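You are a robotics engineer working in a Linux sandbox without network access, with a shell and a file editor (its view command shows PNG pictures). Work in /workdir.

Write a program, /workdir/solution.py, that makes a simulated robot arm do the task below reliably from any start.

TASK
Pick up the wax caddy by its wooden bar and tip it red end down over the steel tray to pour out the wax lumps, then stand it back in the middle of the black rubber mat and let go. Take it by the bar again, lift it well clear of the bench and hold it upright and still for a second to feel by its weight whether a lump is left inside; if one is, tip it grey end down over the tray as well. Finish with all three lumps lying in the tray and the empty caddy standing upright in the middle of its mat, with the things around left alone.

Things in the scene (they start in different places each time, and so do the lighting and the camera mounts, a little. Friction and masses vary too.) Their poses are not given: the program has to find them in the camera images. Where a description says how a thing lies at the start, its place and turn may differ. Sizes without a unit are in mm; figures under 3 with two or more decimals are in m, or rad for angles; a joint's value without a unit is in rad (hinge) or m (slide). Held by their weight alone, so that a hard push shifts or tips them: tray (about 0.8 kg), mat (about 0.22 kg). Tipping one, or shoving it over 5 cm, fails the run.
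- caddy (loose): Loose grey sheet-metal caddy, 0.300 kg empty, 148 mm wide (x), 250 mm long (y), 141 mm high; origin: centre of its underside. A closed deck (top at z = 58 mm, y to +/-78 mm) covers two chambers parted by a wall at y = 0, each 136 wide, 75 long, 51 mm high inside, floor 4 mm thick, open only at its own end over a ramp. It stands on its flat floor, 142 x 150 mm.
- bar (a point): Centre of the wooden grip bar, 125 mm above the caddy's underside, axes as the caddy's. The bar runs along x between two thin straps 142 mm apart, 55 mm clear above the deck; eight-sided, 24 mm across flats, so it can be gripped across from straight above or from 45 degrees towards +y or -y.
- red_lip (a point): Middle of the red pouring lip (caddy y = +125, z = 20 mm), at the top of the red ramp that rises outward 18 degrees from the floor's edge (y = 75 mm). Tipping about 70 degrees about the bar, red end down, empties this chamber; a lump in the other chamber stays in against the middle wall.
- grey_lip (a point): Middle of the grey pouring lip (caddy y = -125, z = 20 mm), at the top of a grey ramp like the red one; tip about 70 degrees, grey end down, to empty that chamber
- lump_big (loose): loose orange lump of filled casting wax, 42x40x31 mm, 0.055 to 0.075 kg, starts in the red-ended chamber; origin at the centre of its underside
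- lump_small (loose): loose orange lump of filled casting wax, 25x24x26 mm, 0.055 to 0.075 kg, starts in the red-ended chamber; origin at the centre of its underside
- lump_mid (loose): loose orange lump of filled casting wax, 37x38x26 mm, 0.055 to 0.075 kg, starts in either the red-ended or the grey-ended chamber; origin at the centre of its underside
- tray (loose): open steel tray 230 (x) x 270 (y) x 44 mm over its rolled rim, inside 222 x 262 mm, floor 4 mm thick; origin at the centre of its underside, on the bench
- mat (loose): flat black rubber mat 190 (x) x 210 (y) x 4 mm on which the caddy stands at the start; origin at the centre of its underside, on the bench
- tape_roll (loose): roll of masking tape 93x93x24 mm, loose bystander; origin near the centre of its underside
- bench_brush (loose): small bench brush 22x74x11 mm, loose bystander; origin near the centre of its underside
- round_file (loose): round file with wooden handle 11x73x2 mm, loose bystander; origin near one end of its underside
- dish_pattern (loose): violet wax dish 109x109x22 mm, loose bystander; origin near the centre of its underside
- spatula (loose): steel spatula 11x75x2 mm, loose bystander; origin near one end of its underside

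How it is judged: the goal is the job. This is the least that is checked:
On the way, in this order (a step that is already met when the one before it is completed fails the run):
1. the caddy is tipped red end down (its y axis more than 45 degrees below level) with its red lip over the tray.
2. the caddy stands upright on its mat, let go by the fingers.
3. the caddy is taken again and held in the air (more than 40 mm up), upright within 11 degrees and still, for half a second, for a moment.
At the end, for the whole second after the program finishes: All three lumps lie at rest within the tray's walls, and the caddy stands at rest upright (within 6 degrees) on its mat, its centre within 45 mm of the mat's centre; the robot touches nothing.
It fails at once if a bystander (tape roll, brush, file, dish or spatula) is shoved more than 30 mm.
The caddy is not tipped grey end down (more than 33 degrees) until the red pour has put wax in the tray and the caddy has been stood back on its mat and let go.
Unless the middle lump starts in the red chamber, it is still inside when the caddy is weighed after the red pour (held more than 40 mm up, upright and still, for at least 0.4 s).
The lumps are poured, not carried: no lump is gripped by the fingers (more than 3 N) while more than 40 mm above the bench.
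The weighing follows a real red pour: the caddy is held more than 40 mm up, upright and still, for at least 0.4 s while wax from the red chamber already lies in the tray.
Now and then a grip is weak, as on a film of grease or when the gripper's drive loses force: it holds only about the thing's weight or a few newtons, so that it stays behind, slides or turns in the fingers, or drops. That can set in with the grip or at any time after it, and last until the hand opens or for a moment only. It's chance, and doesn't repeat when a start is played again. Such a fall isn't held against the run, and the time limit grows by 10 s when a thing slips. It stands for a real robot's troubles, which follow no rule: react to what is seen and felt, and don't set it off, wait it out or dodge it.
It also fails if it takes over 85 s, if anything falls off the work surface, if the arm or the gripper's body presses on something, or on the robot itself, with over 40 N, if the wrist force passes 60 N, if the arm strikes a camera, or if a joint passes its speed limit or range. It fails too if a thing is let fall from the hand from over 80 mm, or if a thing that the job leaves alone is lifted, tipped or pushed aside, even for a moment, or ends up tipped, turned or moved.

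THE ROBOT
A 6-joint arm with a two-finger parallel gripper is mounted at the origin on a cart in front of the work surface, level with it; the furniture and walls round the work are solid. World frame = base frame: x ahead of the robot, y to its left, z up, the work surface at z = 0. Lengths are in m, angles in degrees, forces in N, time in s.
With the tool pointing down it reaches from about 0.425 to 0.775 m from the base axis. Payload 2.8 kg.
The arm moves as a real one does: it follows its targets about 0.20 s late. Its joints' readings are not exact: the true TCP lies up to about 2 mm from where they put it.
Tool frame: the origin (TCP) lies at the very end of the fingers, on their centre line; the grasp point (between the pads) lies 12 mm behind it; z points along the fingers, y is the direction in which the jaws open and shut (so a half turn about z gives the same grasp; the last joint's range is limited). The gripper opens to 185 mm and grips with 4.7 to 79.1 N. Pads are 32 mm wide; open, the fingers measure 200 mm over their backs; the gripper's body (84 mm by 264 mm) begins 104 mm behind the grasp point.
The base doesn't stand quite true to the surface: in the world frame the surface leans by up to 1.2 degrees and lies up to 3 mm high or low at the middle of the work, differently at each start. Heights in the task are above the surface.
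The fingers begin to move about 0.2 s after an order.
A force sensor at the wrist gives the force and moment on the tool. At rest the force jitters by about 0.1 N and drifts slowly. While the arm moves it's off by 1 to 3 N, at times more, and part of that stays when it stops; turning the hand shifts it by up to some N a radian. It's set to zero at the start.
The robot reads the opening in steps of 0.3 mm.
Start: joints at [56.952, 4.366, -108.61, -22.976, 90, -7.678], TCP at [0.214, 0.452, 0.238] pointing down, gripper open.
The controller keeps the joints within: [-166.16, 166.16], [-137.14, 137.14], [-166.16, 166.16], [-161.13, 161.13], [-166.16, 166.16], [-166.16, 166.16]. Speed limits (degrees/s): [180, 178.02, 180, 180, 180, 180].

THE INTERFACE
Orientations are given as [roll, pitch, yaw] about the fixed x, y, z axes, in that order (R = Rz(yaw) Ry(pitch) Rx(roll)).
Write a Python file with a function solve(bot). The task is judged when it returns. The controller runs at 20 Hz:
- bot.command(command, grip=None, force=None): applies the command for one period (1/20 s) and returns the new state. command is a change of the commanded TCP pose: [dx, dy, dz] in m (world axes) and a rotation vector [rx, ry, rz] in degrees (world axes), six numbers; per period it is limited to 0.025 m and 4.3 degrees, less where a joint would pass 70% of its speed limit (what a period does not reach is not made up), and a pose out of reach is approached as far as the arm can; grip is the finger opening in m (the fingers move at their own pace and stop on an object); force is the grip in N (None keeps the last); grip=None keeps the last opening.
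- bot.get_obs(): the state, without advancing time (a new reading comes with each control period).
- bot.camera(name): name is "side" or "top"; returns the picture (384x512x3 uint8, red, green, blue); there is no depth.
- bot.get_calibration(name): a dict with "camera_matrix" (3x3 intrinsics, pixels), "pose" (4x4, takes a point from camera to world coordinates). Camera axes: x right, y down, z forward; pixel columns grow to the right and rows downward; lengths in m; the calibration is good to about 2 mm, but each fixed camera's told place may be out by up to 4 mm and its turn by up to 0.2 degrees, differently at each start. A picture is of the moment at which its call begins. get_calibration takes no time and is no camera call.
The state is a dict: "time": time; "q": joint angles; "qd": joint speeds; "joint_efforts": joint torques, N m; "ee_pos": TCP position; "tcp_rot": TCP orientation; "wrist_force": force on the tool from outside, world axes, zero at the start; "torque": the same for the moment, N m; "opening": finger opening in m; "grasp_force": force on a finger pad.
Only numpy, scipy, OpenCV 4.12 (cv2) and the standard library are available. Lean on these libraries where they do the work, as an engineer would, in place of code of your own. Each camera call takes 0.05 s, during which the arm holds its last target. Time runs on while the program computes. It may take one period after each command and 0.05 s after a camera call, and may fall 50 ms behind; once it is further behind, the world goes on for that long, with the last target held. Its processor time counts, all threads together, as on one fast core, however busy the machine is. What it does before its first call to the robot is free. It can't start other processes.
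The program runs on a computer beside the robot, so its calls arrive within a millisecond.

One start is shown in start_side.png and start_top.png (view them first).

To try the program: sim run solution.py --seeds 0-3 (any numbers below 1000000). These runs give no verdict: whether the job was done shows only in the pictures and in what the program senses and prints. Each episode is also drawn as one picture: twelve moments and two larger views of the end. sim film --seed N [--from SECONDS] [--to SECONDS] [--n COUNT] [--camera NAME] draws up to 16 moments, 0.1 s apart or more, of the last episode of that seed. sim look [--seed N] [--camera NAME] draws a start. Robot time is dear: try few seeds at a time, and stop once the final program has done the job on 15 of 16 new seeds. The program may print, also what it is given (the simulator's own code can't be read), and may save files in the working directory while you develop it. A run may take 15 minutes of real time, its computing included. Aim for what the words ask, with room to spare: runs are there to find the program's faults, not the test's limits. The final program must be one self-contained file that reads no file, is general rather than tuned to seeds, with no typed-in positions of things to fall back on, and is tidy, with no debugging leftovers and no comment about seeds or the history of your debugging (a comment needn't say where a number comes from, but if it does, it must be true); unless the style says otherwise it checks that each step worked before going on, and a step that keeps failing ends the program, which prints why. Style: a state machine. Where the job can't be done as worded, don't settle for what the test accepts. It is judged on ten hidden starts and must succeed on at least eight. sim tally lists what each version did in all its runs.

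View /workdir/start_side.png

View /workdir/start_top.png

```bash
cd /workdir; ls -la; sim --help; sim run --help; sim look --help; sim film --help; nproc; python3 -c "import matplotlib; print(matplotlib.__version__)"
```

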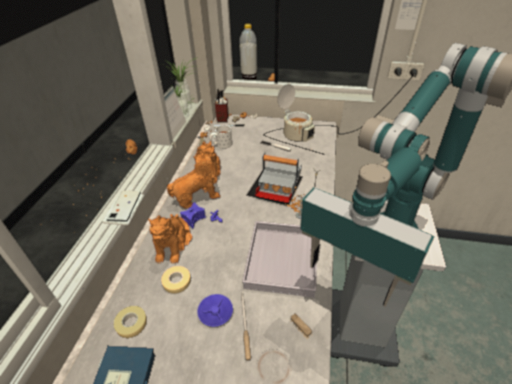

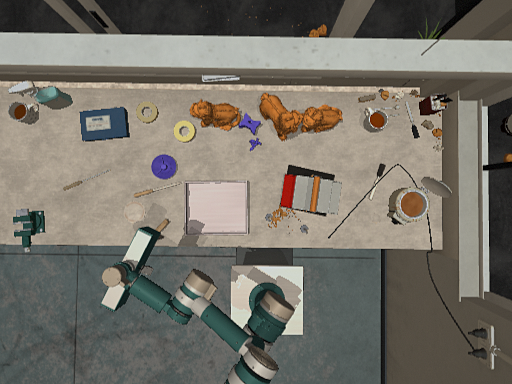

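```text
total 564
drwxr-xr-x  3 agent agent   4096 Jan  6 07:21 .
drwxr-xr-x 23 root  root    4096 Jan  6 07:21 ..
drwxr-xr-x  2 agent agent   4096 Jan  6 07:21 pics
-rw-r--r--  1 agent agent 260564 Jan  1  1970 start_side.png
-rw-r--r--  1 agent agent 301696 Jan  1  1970 start_top.png
usage: sim [-h] {run,look,film,tally} ...

positional arguments:
  {run,look,film,tally}

options:
  -h, --help            show this help message and exit
usage: sim run [-h] [--seeds SEEDS] [--film] program

positional arguments:
  program

options:
  -h, --help     show this help message and exit
  --seeds SEEDS
  --film
usage: sim look [-h] [--seed SEED] [--camera CAMERA]

options:
  -h, --help       show this help message and exit
  --seed SEED
  --camera CAMERA
usage: sim film [-h] [--seed SEED] [--from START] [--to STOP] [--n N]
                [--camera CAMERA]

options:
  -h, --help       show this help message and exit
  --seed SEED
  --from START
  --to STOP
  --n N
  --camera CAMERA
4
Traceback (most recent call last):
  File "<string>", line 1, in <module>
    import matplotlib; print(matplotlib.__version__)
    ^^^^^^^^^^^^^^^^^
ModuleNotFoundError: No module named 'matplotlib'
```

```bash
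cd /workdir; mkdir -p data; cat > grab.py <<'E'
import numpy as np, cv2, pickle, time, os
def solve(bot):
    o=bot.get_obs()
    d={'obs':o}
    for n in ('top','side'):
        d[n]=bot.camera(n); d[n+'_cal']=bot.get_calibration(n)
    k=len([f for f in os.listdir('/workdir/data') if f.startswith('s')])
    pickle.dump(d,open('/workdir/data/s%02d.pkl'%k,'wb'))
    np.set_printoptions(precision=4,suppress=True)
    if k<2: print(o,d['top_cal'],d['side_cal'])
E
sim run grab.py --seeds 0-7; ls data pics; sim tally
```

```text
seed 0: ran (1.4 s)
  peaks (forces smoothed over 0.04 s; joint_speed as a share of its limit): {'wrist_N': 0.14, 'joint_speed': 0.0}
seed 1: ran (1.4 s)
  peaks (forces smoothed over 0.04 s; joint_speed as a share of its limit): {'wrist_N': 0.03, 'joint_speed': 0.0}
  printed:
    {'time': 0.0, 'q': array([  56.953 ,    4.3976, -108.659 ,  -22.9467,   90.001 ,   -7.677 ]), 'qd': array([-0.0325,  0.0327, -0.1409, -0.0095,  0.1838,  0.1451]), 'joint_efforts': array([ -0.3038, -27.3359,  18.1723,  -5.4435,   0.0058,   0.0326]), 'ee_pos': array([0.2139, 0.4514, 0.2377]), 'tcp_rot': array([-179.9843,    0.1088,   64.63  ]), 'wrist_force': array([0., 0., 0.]), 'torque': array([0.0088, 0.0058, 0.0033]), 'grasp_force': 0.0, 'opening': 0.184704} {'camera_matrix': array([[366.5604,   0.    , 260.4082],
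           [  0.    , 366.5604, 183.1209],
           [  0.    ,   0.    ,   1.    ]]), 'pose': array([[-0.0193, -0.9997,  0.0173,  0.4804],
           [-0.9998,  0.0191, -0.0076,  0.0353],
           [ 0.0072, -0.0175, -0.9998,  1.6257],
           [ 0.    ,  0.    ,  0.    ,  1.    ]])} {'camera_matrix': array([[348.4051,   0.    , 254.4673],
           [  0.    , 348.4051, 196.4321],
           [  0.    ,   0.    ,   1.    ]]), 'pose': array([[-0.9845, -0.1243,  0.1233,  0.349 ],
           [-0.1748,  0.6559, -0.7344,  1.0035],
           [ 0.0104, -0.7446, -0.6674,  0.9971],
           [ 0.    ,  0.    ,  0.    ,  1.    ]])}
seed 2: ran (1.4 s)
  peaks (forces smoothed over 0.04 s; joint_speed as a share of its limit): {'wrist_N': 0.15, 'joint_speed': 0.0}
  printed:
    {'time': 0.0, 'q': array([  56.9541,    4.3987, -108.6574,  -22.945 ,   89.9993,   -7.6759]), 'qd': array([-0.0463, -0.0645,  0.1051,  0.076 ,  0.1045, -0.1376]), 'joint_efforts': array([  0.0059, -20.8703,  23.6589,  -5.4155,  -0.0145,  -0.0253]), 'ee_pos': array([0.2139, 0.4514, 0.2377]), 'tcp_rot': array([-179.9858,    0.1102,   64.63  ]), 'wrist_force': array([0., 0., 0.]), 'torque': array([-0.0001,  0.0013,  0.001 ]), 'grasp_force': 0.0, 'opening': 0.184704} {'camera_matrix': array([[366.5604,   0.    , 260.4082],
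           [  0.    , 366.5604, 183.1209],
           [  0.    ,   0.    ,   1.    ]]), 'pose': array([[-0.0291, -0.998 ,  0.0561,  0.4322],
           [-0.9994,  0.03  ,  0.0161,  0.0041],
           [-0.0177, -0.0556, -0.9983,  1.6504],
           [ 0.    ,  0.    ,  0.    ,  1.    ]])} {'camera_matrix': array([[348.4051,   0.    , 254.4673],
           [  0.    , 348.4051, 196.4321],
           [  0.    ,   0.    ,   1.    ]]), 'pose': array([[-0.9813, -0.1122,  0.1567,  0.3335],
           [-0.1912,  0.6697, -0.7176,  0.9823],
           [-0.0244, -0.7341, -0.6786,  1.0021],
           [ 0.    ,  0.    ,  0.    ,  1.    ]])}
seed 3: ran (1.4 s)
  peaks (forces smoothed over 0.04 s; joint_speed as a share of its limit): {'wrist_N': 0.02, 'joint_speed': 0.0}
seed 4: ran (1.4 s)
  peaks (forces smoothed over 0.04 s; joint_speed as a share of its limit): {'wrist_N': 0.14, 'joint_speed': 0.0}
seed 5: ran (1.4 s)
  peaks (forces smoothed over 0.04 s; joint_speed as a share of its limit): {'wrist_N': 0.15, 'joint_speed': 0.0}
seed 6: ran (1.4 s)
  peaks (forces smoothed over 0.04 s; joint_speed as a share of its limit): {'wrist_N': 0.15, 'joint_speed': 0.0}
seed 7: ran (1.4 s)
  peaks (forces smoothed over 0.04 s; joint_speed as a share of its limit): {'wrist_N': 0.14, 'joint_speed': 0.0}
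8 run
data:
s00.pkl
s01.pkl
s02.pkl
s03.pkl
s04.pkl
s05.pkl
s06.pkl
s07.pkl

pics:
version 1, grab.py: 8 runs, on seeds 0-7; peak wrist force 0 N, highest fall 0 mm, largest shift of a thing to be left alone 0 mm
The program as it stands hasn't run.
```

```bash
cd /workdir; cat > v.py <<'E'
import numpy as np, cv2, pickle,glob
def ortho(img,cal,z,x0,x1,y0,y1,res):
    xs=np.arange(x1,x0,-res); ys=np.arange(y1,y0,-res)
    X,Y=np.meshgrid(xs,ys,indexing='ij')
    P=np.stack([X,Y,np.full_like(X,z)],-1)
    T=cal['pose'];c=(P-T[:3,3])@T[:3,:3]; u=c@cal['camera_matrix'].T
    return cv2.remap(img,(u[...,0]/u[...,2]).astype('f4'),(u[...,1]/u[...,2]).astype('f4'),cv2.INTER_CUBIC)
if __name__=='__main__':
  for cam in ('top','side'):
    ims=[]
    for f in sorted(glob.glob('data/s*.pkl')):
        d=pickle.load(open(f,'rb'))
        ims.append(ortho(d[cam],d[cam+'_cal'],0,0.3,0.85,-0.5,0.5,0.00125)[...,::-1])
    cv2.imwrite(f'o_{cam}.png',np.vstack([np.hstack(ims[i:i+2]) for i in range(0,8,2)]))
E
python3 v.py
```

View /workdir/o_top.png

View /workdir/o_side.png

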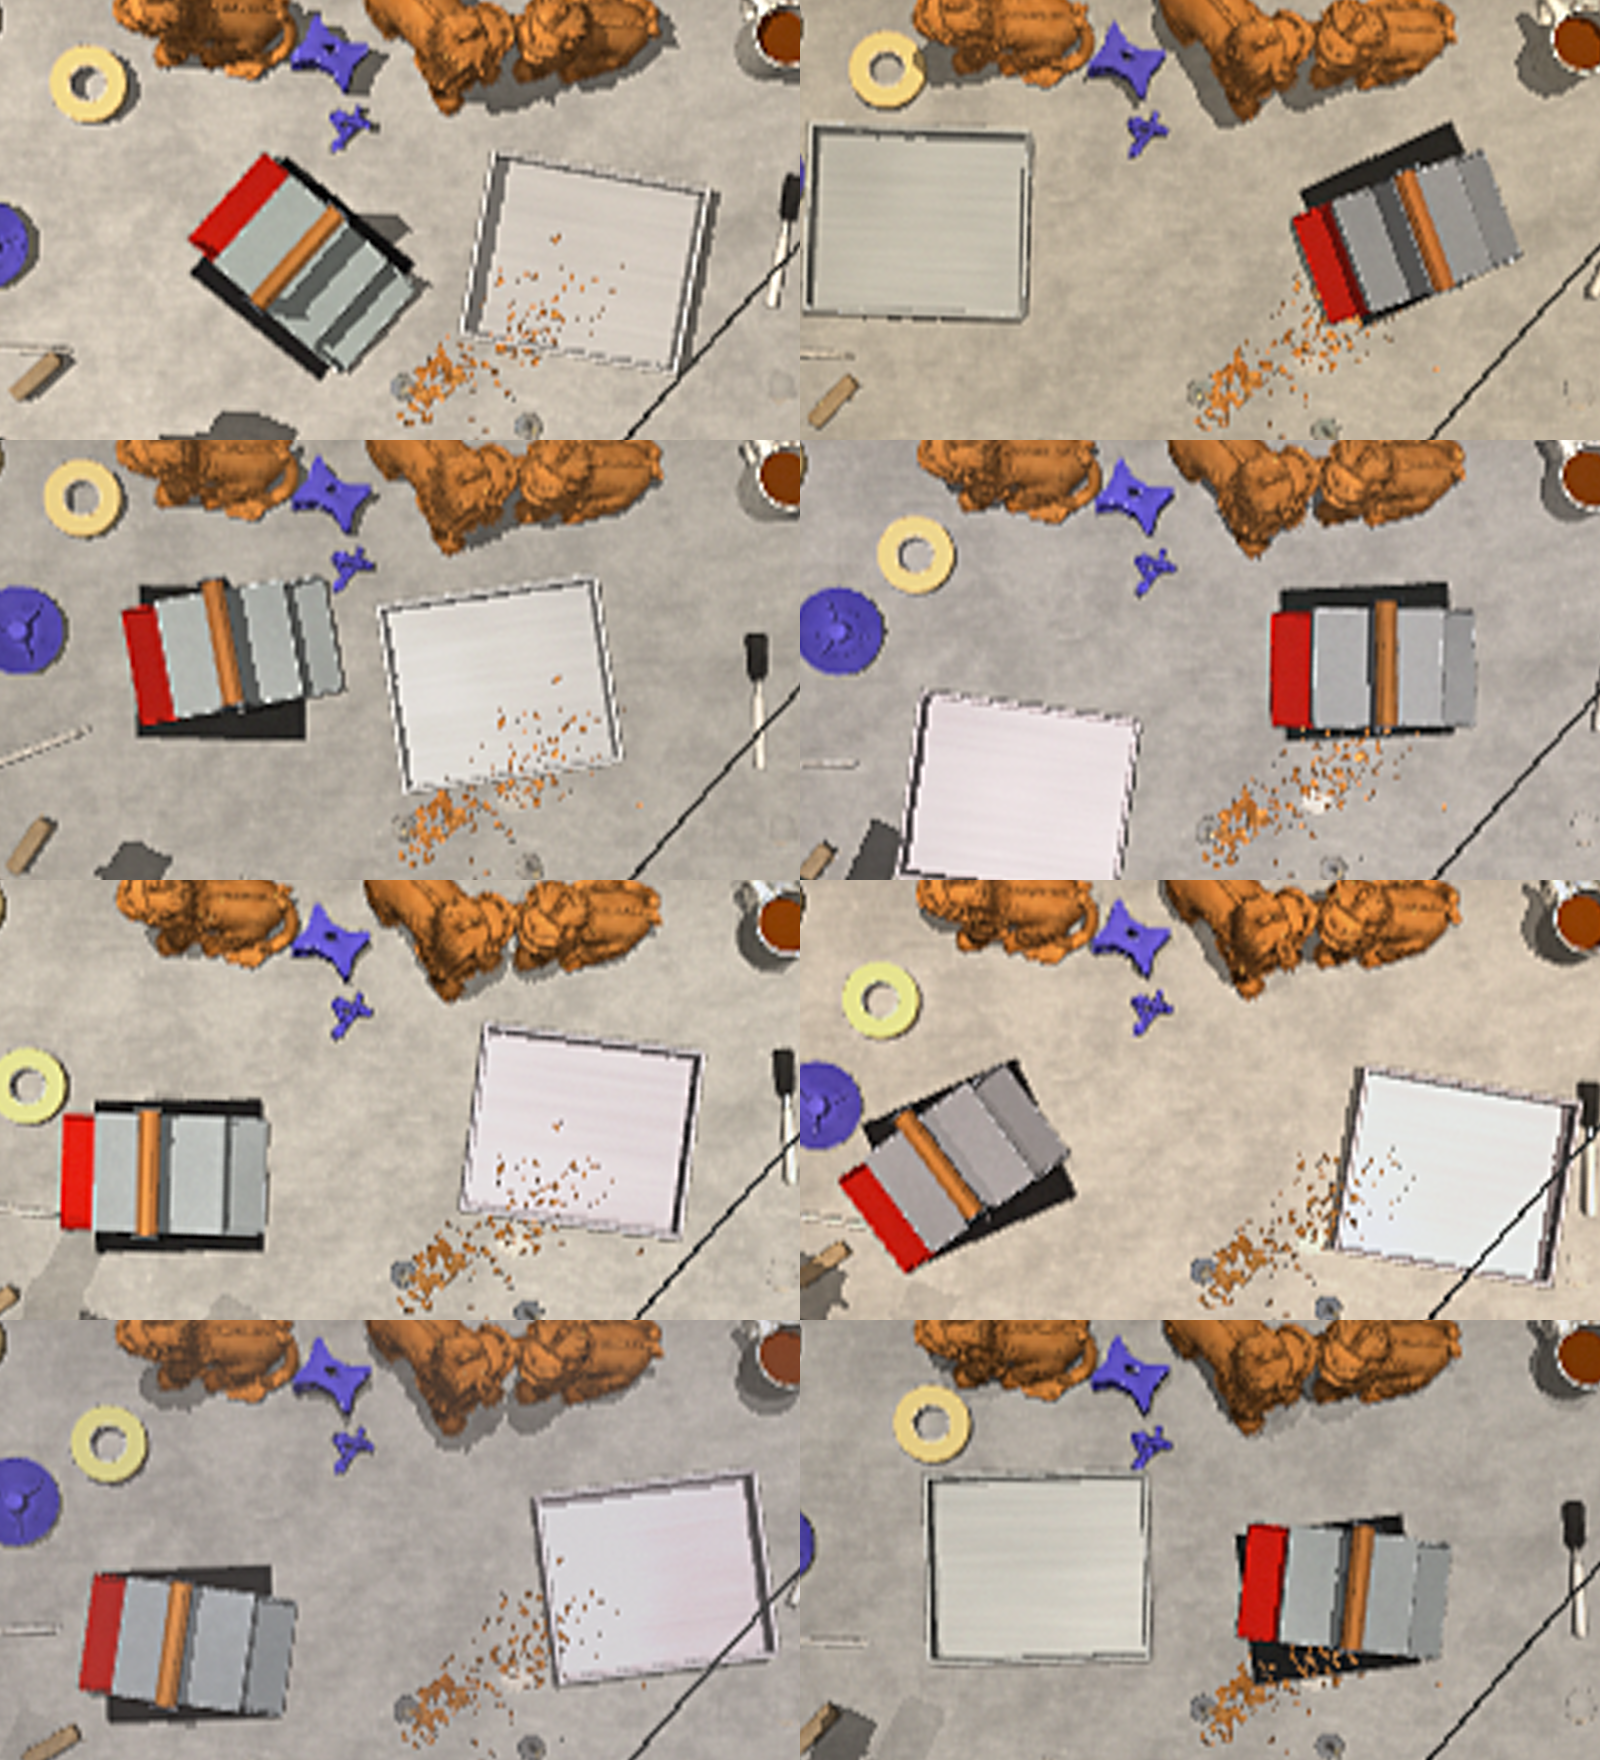

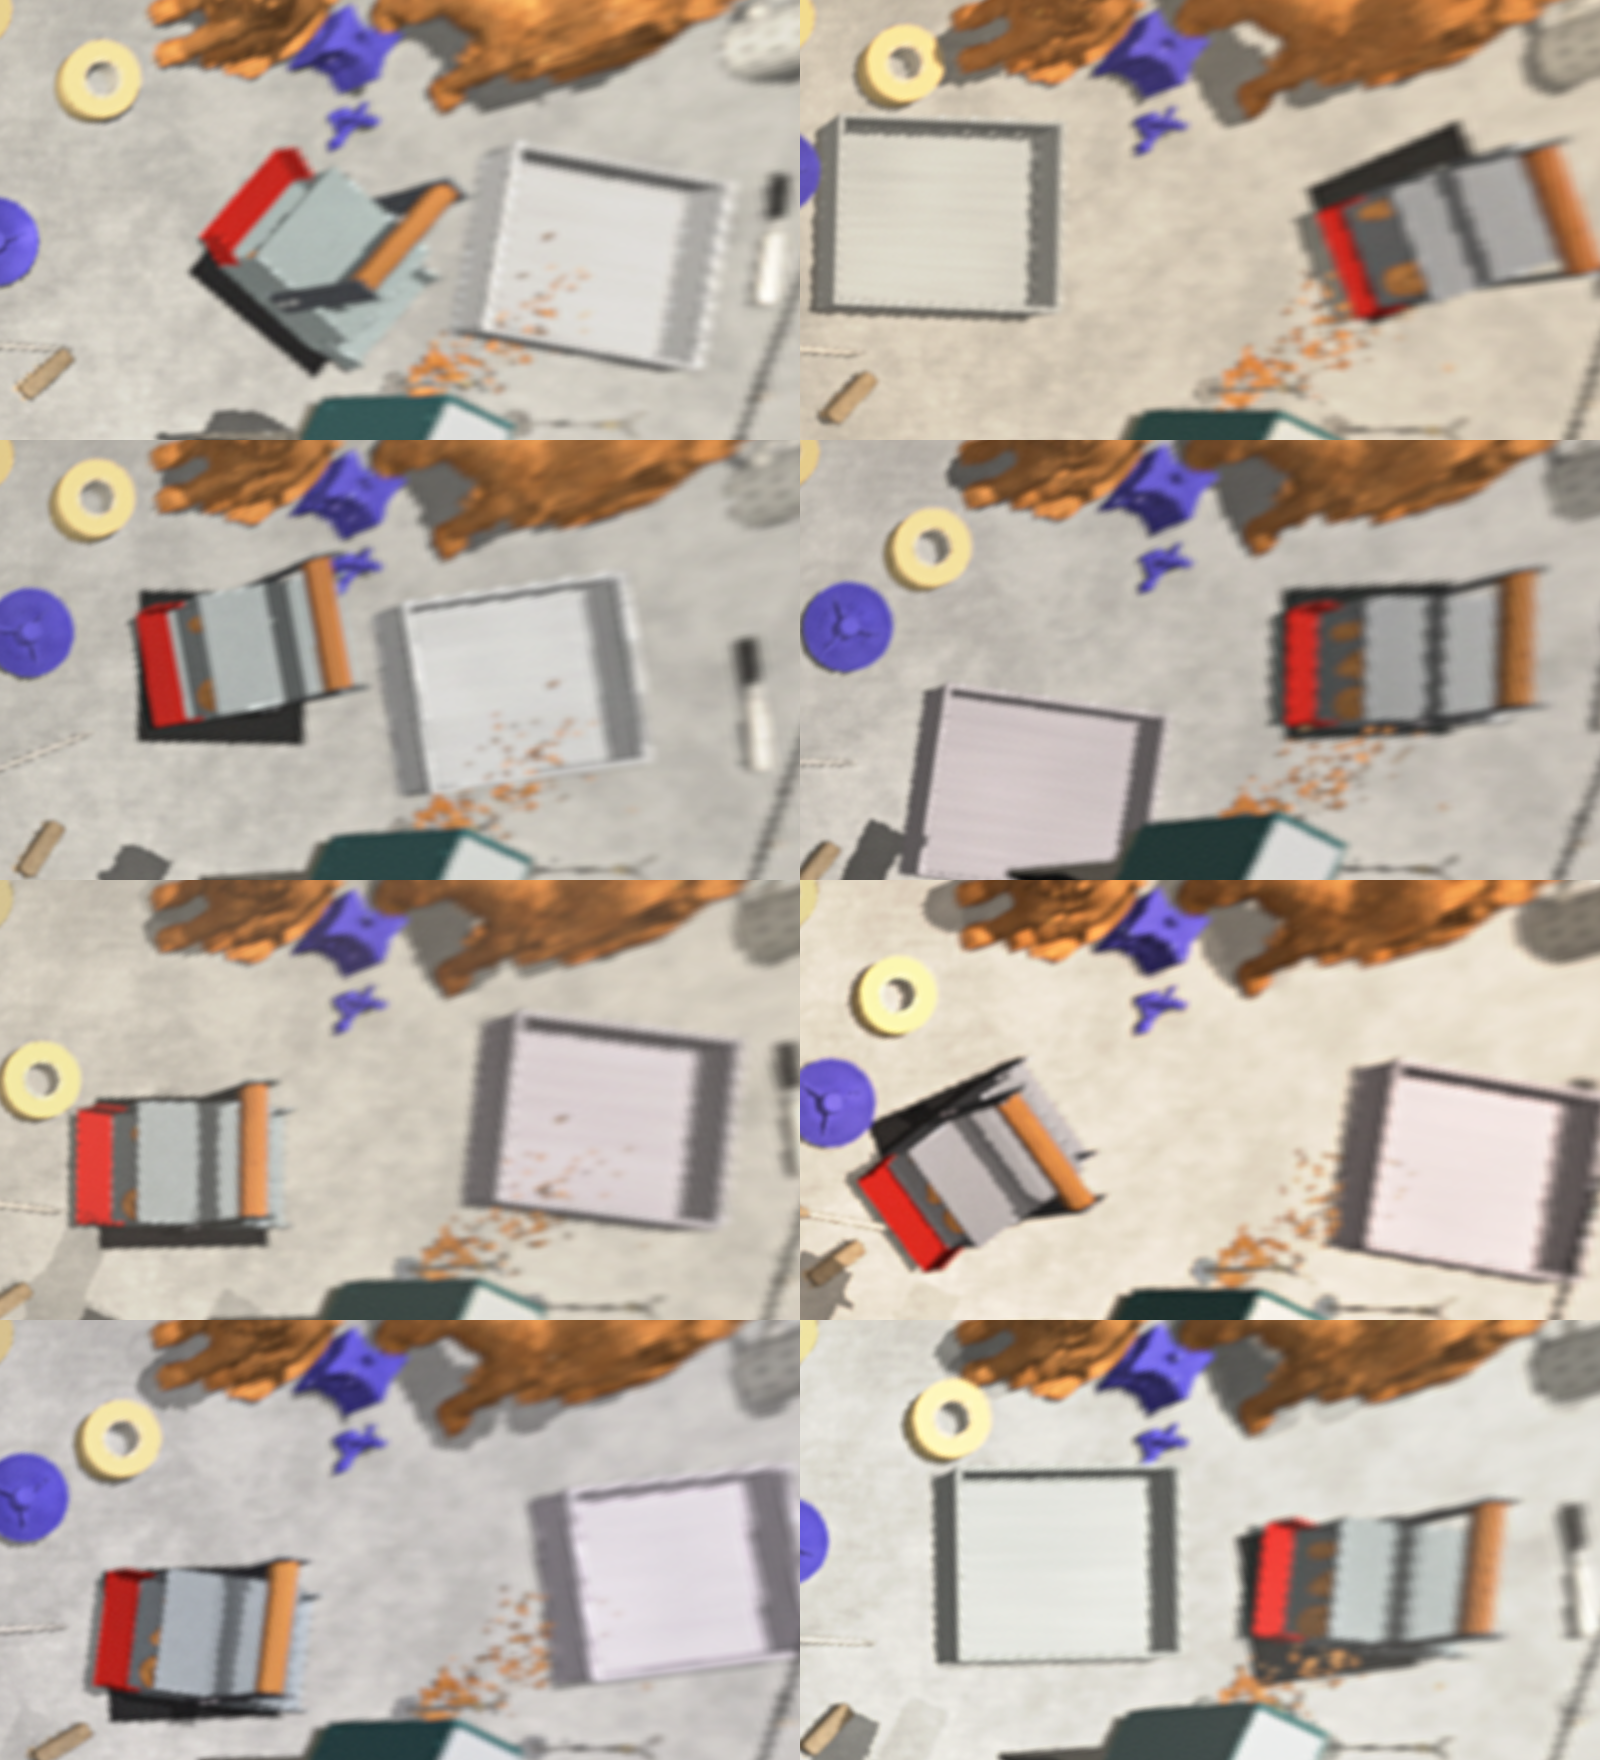

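```bash
cd /workdir; cat > probe.py <<'E'
import numpy as np, pickle
from scipy.spatial.transform import Rotation as R
def solve(bot):
    log=[];ims=[]
    o=bot.get_obs(); p=o['ee_pos'].copy(); r=R.from_euler('xyz',o['tcp_rot'],degrees=True)
    def rec(o,tag): log.append(dict(o,tag=tag,cp=p.copy(),cr=r.as_rotvec()))
    def wait(t,tag='w',g=None):
        for i in range(int(t*20)): rec(bot.command(np.zeros(6),grip=g),tag)
    def go(P,yaw,tilt,T):
        nonlocal p,r
        r1=R.from_euler('z',yaw,degrees=True)*R.from_euler('x',180+tilt,degrees=True)
        p0,r0=p.copy(),r; w=(r1*r0.inv()).as_rotvec(); n=int(T*20)
        for i in range(1,n+1):
            s=i/n; s=s**3*(10-15*s+6*s*s)
            pn=p0+s*(np.array(P)-p0); rn=R.from_rotvec(w*s)*r0
            o=bot.command(np.r_[pn-p,(rn*r.inv()).as_rotvec(degrees=True)]); p,r=pn,rn; rec(o,'m')
    def snap(): ims.append((bot.get_obs(),bot.camera('top'),bot.camera('side')))
    wait(1,g=0.07)
    go([.5,.2,.33],0,0,2.5);wait(1.5);snap()
    go([.5,.2,.28],0,45,2);wait(1.5);snap()
    for T in (1,1,3,0.7):
        go([.5,.2,.36],0,45,T);wait(2)
        go([.5,.2,.28],0,45,T);wait(2)
    go([.5,-.2,.3],20,40,2.5);wait(1.5);snap()
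    go([.55,-.2,.3],-20,-45,3);wait(1.5);snap()
    go([.5,.25,.3],0,-45,2.5);wait(1.5);snap()
    go([.45,.25,.3],30,-30,2);wait(3,g=0.0);snap()
    pickle.dump((log,ims,bot.get_calibration('top'),bot.get_calibration('side')),open('/workdir/probe.pkl','wb'))
E
sim run probe.py --seeds 3; ls pics
cat > plot.py <<'E'
import numpy as np, cv2
def plot(t,series,fn,W=1600,H=220,marks=()):
    out=[]
    for name,y in series:
        y=np.array(y,float).reshape(len(t),-1); im=np.full((H,W,3),255,np.uint8); lo,hi=y.min(),y.max()+1e-9
        X=lambda tt:60+(np.array(tt)-t[0])/(t[-1]-t[0])*(W-70)
        for v in np.linspace(lo,hi,6):
            yy=int(H-10-(v-lo)/(hi-lo)*(H-25)); cv2.line(im,(60,yy),(W,yy),(225,225,225)); cv2.putText(im,'%.3g'%v,(0,yy+4),0,.4,(0,0,0))
        for s in range(int(t[0])+1,int(t[-1])+1,2 if t[-1]-t[0]>20 else 1):
            x=int(X(s)); cv2.line(im,(x,0),(x,H),(235,235,235)); cv2.putText(im,str(s),(x,H-1),0,.35,(0,0,0))
        for k in range(y.shape[1]):
            cv2.polylines(im,[np.c_[X(t),H-10-(y[:,k]-lo)/(hi-lo)*(H-25)].astype('i4')],False,[(0,0,220),(0,160,0),(220,0,0),(0,150,200),(200,0,200),(0,0,0)][k],1,cv2.LINE_AA)
        cv2.putText(im,name,(70,12),0,.5,(0,0,0)); out.append(im)
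    cv2.imwrite(fn,np.vstack(out))
E
python3 - <<'E'
import pickle,numpy as np,cv2
from plot import plot
log,ims,_,_=pickle.load(open('probe.pkl','rb'))
g=lambda k:np.array([l[k] for l in log])
plot(g('time'),[(k,g(k)) for k in ('q','ee_pos','wrist_force','torque','opening')]+[('fz',g('wrist_force')[:,2]),('err',g('ee_pos')-g('cp'))],'p.png')
cv2.imwrite('p2.png',np.vstack([np.hstack([ims[i][1],ims[i][2],ims[i+1][1],ims[i+1][2]]) for i in (0,2,4)])[...,::-1])
E
```

View /workdir/p.png

View /workdir/p2.png

```text
seed 3: ran (55.3 s)
  peaks (forces smoothed over 0.04 s; joint_speed as a share of its limit): {'wrist_N': 1.88, 'joint_speed': 0.32}
seed 3 drawn, picture: /workdir/pics/film_9_3.png
1 run
film_9_3.png
```

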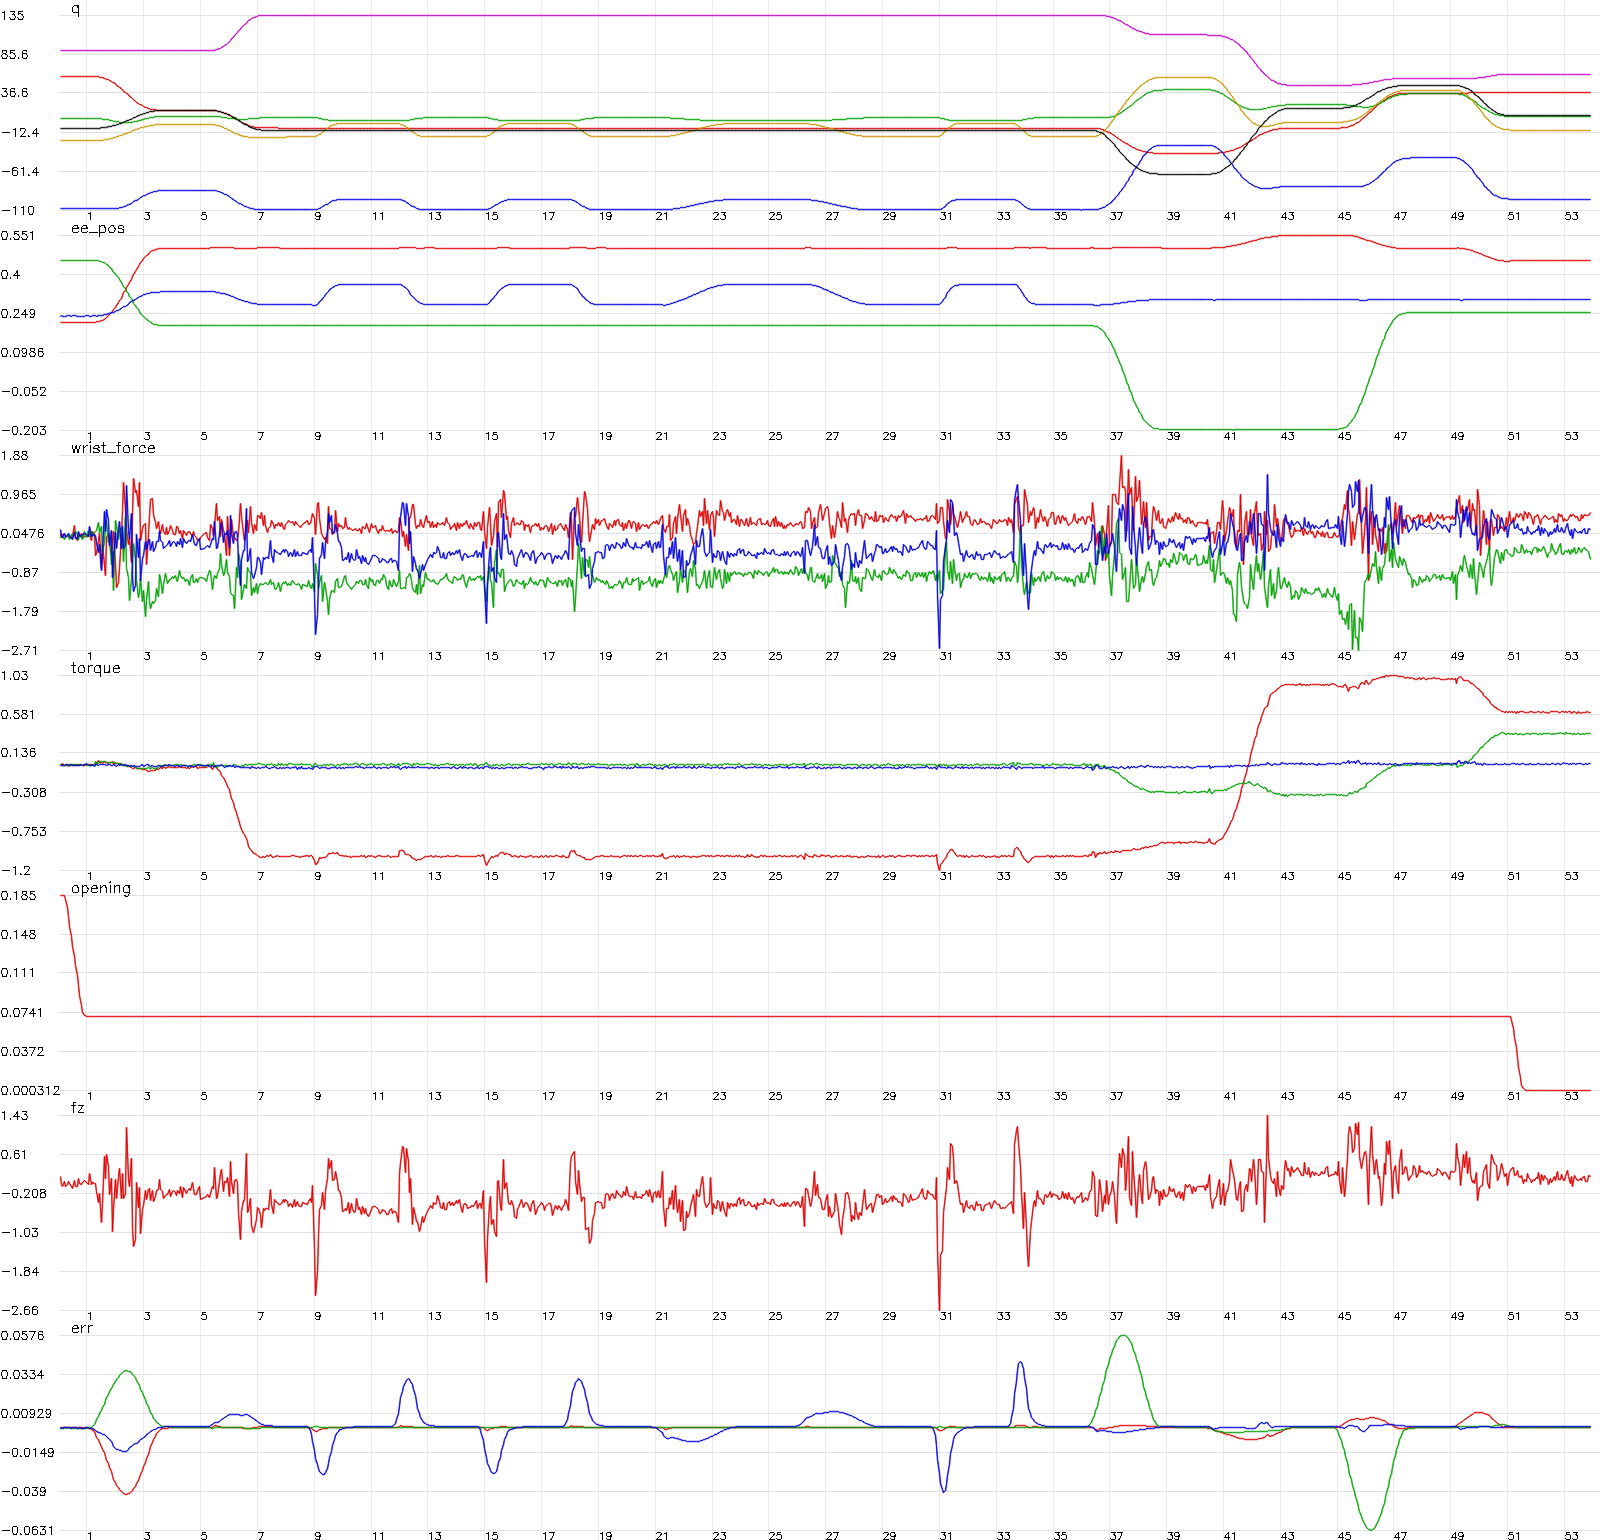

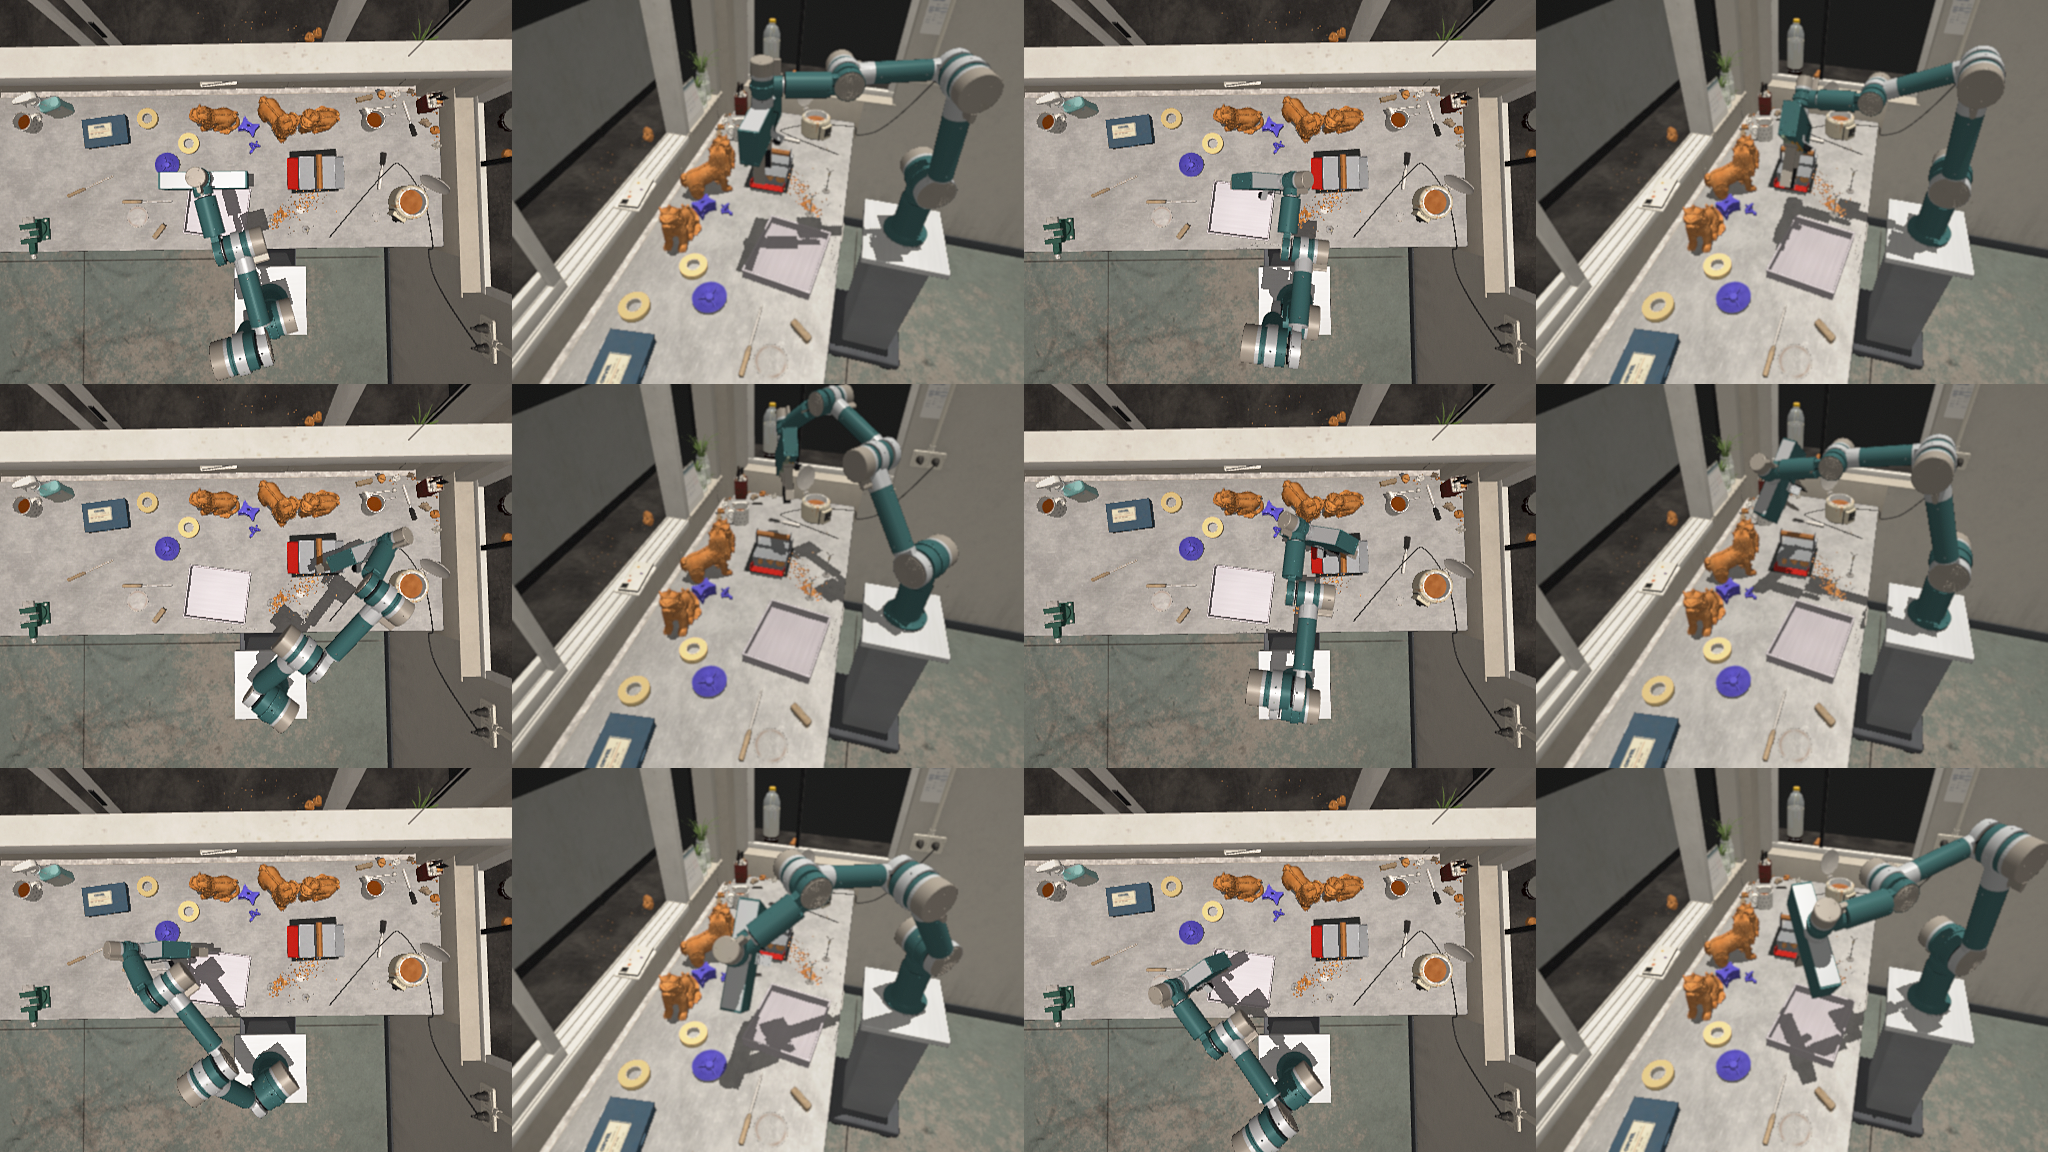

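```bash
cd /workdir; cat > kin.py <<'E'
import pickle,numpy as np
from scipy.spatial.transform import Rotation as R
from scipy.optimize import least_squares
np.set_printoptions(precision=4,suppress=True,linewidth=160)
log,ims,_,_=pickle.load(open('probe.pkl','rb'))
g=lambda k:np.array([l[k] for l in log])
q=np.radians(g('q'));P=g('ee_pos');Rm=R.from_euler('xyz',g('tcp_rot'),degrees=True).as_matrix()
er=np.c_[np.cos(q[:,0]),np.sin(q[:,0]),0*q[:,0]];et=np.c_[-er[:,1],er[:,0],0*q[:,0]];ez=np.array([0,0,1.])
d=lambda a:np.sin(a)[:,None]*er+np.cos(a)[:,None]*ez
a2=q[:,1];a3=a2-q[:,2];a4=a3+q[:,3]
B=np.stack([ez+0*er,er,et,d(a2),d(a3),d(a4),Rm[:,:,2]],-1).reshape(-1,7)
x,res,_,_=np.linalg.lstsq(B,P.ravel(),rcond=None);print(x,np.abs(B@x-P.ravel()).max())
print(np.abs((d(a4)*Rm[:,:,2]).sum(1)).max(), np.abs((et*Rm[:,:,2]).sum(1)+np.cos(q[:,4])).max())
i=800
for i in (0,200,790,900):print(np.degrees(q[i]),np.degrees(np.arctan2(-(d(a4)[i]@Rm[i,:,1]),d(a4)[i]@Rm[i,:,0])))
t=g('time');F=g('wrist_force');M=g('torque');tag=g('tag')
e=[i for i in range(1,len(t)) if tag[i-1]=='w' and tag[i]=='m']
for i in e: print(t[i],F[i-20:i].mean(0),F[i-20:i].std(0),M[i-20:i].mean(0),M[i-20:i].std(0))
print(g('opening')[:22]);print(g('grasp_force')[-60:])
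E
python3 kin.py
```

```bash
cd /workdir; python3 - <<'E'
import pickle,numpy as np,cv2
log,ims,ct,cs=pickle.load(open('probe.pkl','rb'))
def pr(c,P):
    T=c['pose'];u=c['camera_matrix']@((P-T[:3,3])@T[:3,:3]);return u[:2]/u[2]
rows=[]
for k,c in ((1,ct),(2,cs)):
    r=[]
    for i in (0,2,3,4):
        u=pr(c,ims[i][0]['ee_pos']);a=cv2.getRectSubPix(ims[i][k],(100,100),tuple(u));a=cv2.resize(a,None,fx=5,fy=5,interpolation=cv2.INTER_CUBIC);cv2.circle(a,(250,250),3,(255,0,0),-1);r.append(a)
    rows.append(np.hstack(r))
cv2.imwrite('p2.png',np.vstack(rows)[...,::-1])
E
sim look --seed 20; sim tally
```

View /workdir/p2.png

```text
[ 0.2636 -0.      0.0668  0.3639  0.2775  0.2123  0.2796] 8.881784197001252e-16
9.43689570931383e-16 8.881784197001252e-16
[  56.9507    4.3974 -108.66    -22.9453   89.9987   -7.6766] -7.676558463070879
[ -7.3706   1.641  -97.1784  -1.6257 134.5337 -10.2575] -10.257521805845714
[-39.0271  40.4511 -28.793   56.417  109.426  -65.2714] -65.27141029007524
[ -5.2646  21.0197 -80.6603   1.4398  46.4306  18.9795] 18.979486722420024
1.05 [-0.0136 -0.0272 -0.0061] [0.0669 0.0526 0.0623] [-0.0012  0.0009 -0.0017] [0.0069 0.006  0.0064]
5.15 [ 0.0219 -1.0314 -0.1705] [0.091  0.0787 0.0808] [-0.0283 -0.0018 -0.0099] [0.0065 0.0064 0.0051]
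8.75 [ 0.2515 -1.1683 -0.4277] [0.0568 0.0668 0.0509] [-1.0433  0.0055 -0.0328] [0.0048 0.006  0.0065]
11.75 [ 0.144  -1.1107 -0.5816] [0.0624 0.0896 0.062 ] [-1.0446  0.0065 -0.0303] [0.0065 0.006  0.005 ]
14.75 [ 0.2246 -1.0475 -0.4552] [0.0617 0.0695 0.0621] [-1.0417  0.0049 -0.0316] [0.0044 0.0061 0.006 ]
17.75 [ 0.1911 -1.113  -0.5128] [0.0688 0.0579 0.0699] [-1.0445  0.0068 -0.0286] [0.0064 0.0054 0.0075]
20.75 [ 0.2346 -1.1144 -0.2524] [0.071  0.0782 0.0637] [-1.0403  0.0002 -0.0297] [0.0057 0.0071 0.0048]
25.75 [ 0.2596 -0.8811 -0.4296] [0.0686 0.0496 0.0466] [-1.0403 -0.0009 -0.0279] [0.0042 0.0057 0.0055]
30.75 [ 0.3941 -0.9435 -0.2803] [0.0685 0.0698 0.0739] [-1.039   0.0013 -0.0283] [0.0043 0.0053 0.0061]
33.45 [ 0.2984 -1.0129 -0.478 ] [0.0596 0.075  0.0544] [-1.0426  0.0029 -0.0318] [0.0069 0.0061 0.006 ]
36.15 [ 0.3584 -1.0447 -0.2998] [0.0776 0.0742 0.0669] [-1.0422  0.0017 -0.0304] [0.0044 0.0058 0.0049]
40.25 [ 0.3507 -0.5579 -0.1572] [0.0906 0.0956 0.0967] [-0.8853 -0.3136 -0.0251] [0.0066 0.0076 0.0049]
44.85 [ 0.0389 -1.3446  0.219 ] [0.0692 0.067  0.0754] [ 0.913  -0.3418  0.0107] [0.0053 0.0044 0.0074]
48.95 [ 0.3975 -1.0134  0.2189] [0.0714 0.0638 0.0526] [0.9851 0.002  0.0159] [0.0058 0.0065 0.0047]
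[0.1847 0.1847 0.1847 0.1847 0.1806 0.1728 0.1641 0.1551 0.1457 0.1363 0.127  0.1176 0.1083 0.0989 0.0892 0.0799 0.0736 0.0711 0.0705 0.0702 0.0702 0.0699]
[0. 0. 0. 0. 0. 0. 0. 0. 0. 0. 0. 0. 0. 0. 0. 0. 0. 0. 0. 0. 0. 0. 0. 0. 0. 0. 0. 0. 0. 0. 0. 0. 0. 0. 0. 0. 0. 0. 0. 0. 0. 0. 0. 0. 0. 0. 0. 0. 0. 0. 0. 0. 0.
 0. 0. 0. 0. 0. 0. 0.]
```

```text
picture: /workdir/pics/look_1.png
version 1, grab.py: 8 runs, on seeds 0-7; peak wrist force 0 N, highest fall 0 mm, largest shift of a thing to be left alone 0 mm
version 2, probe.py: 1 runs, on seeds 3; peak wrist force 2 N, highest fall 0 mm, largest shift of a thing to be left alone 0 mm
The program as it stands hasn't run.
```

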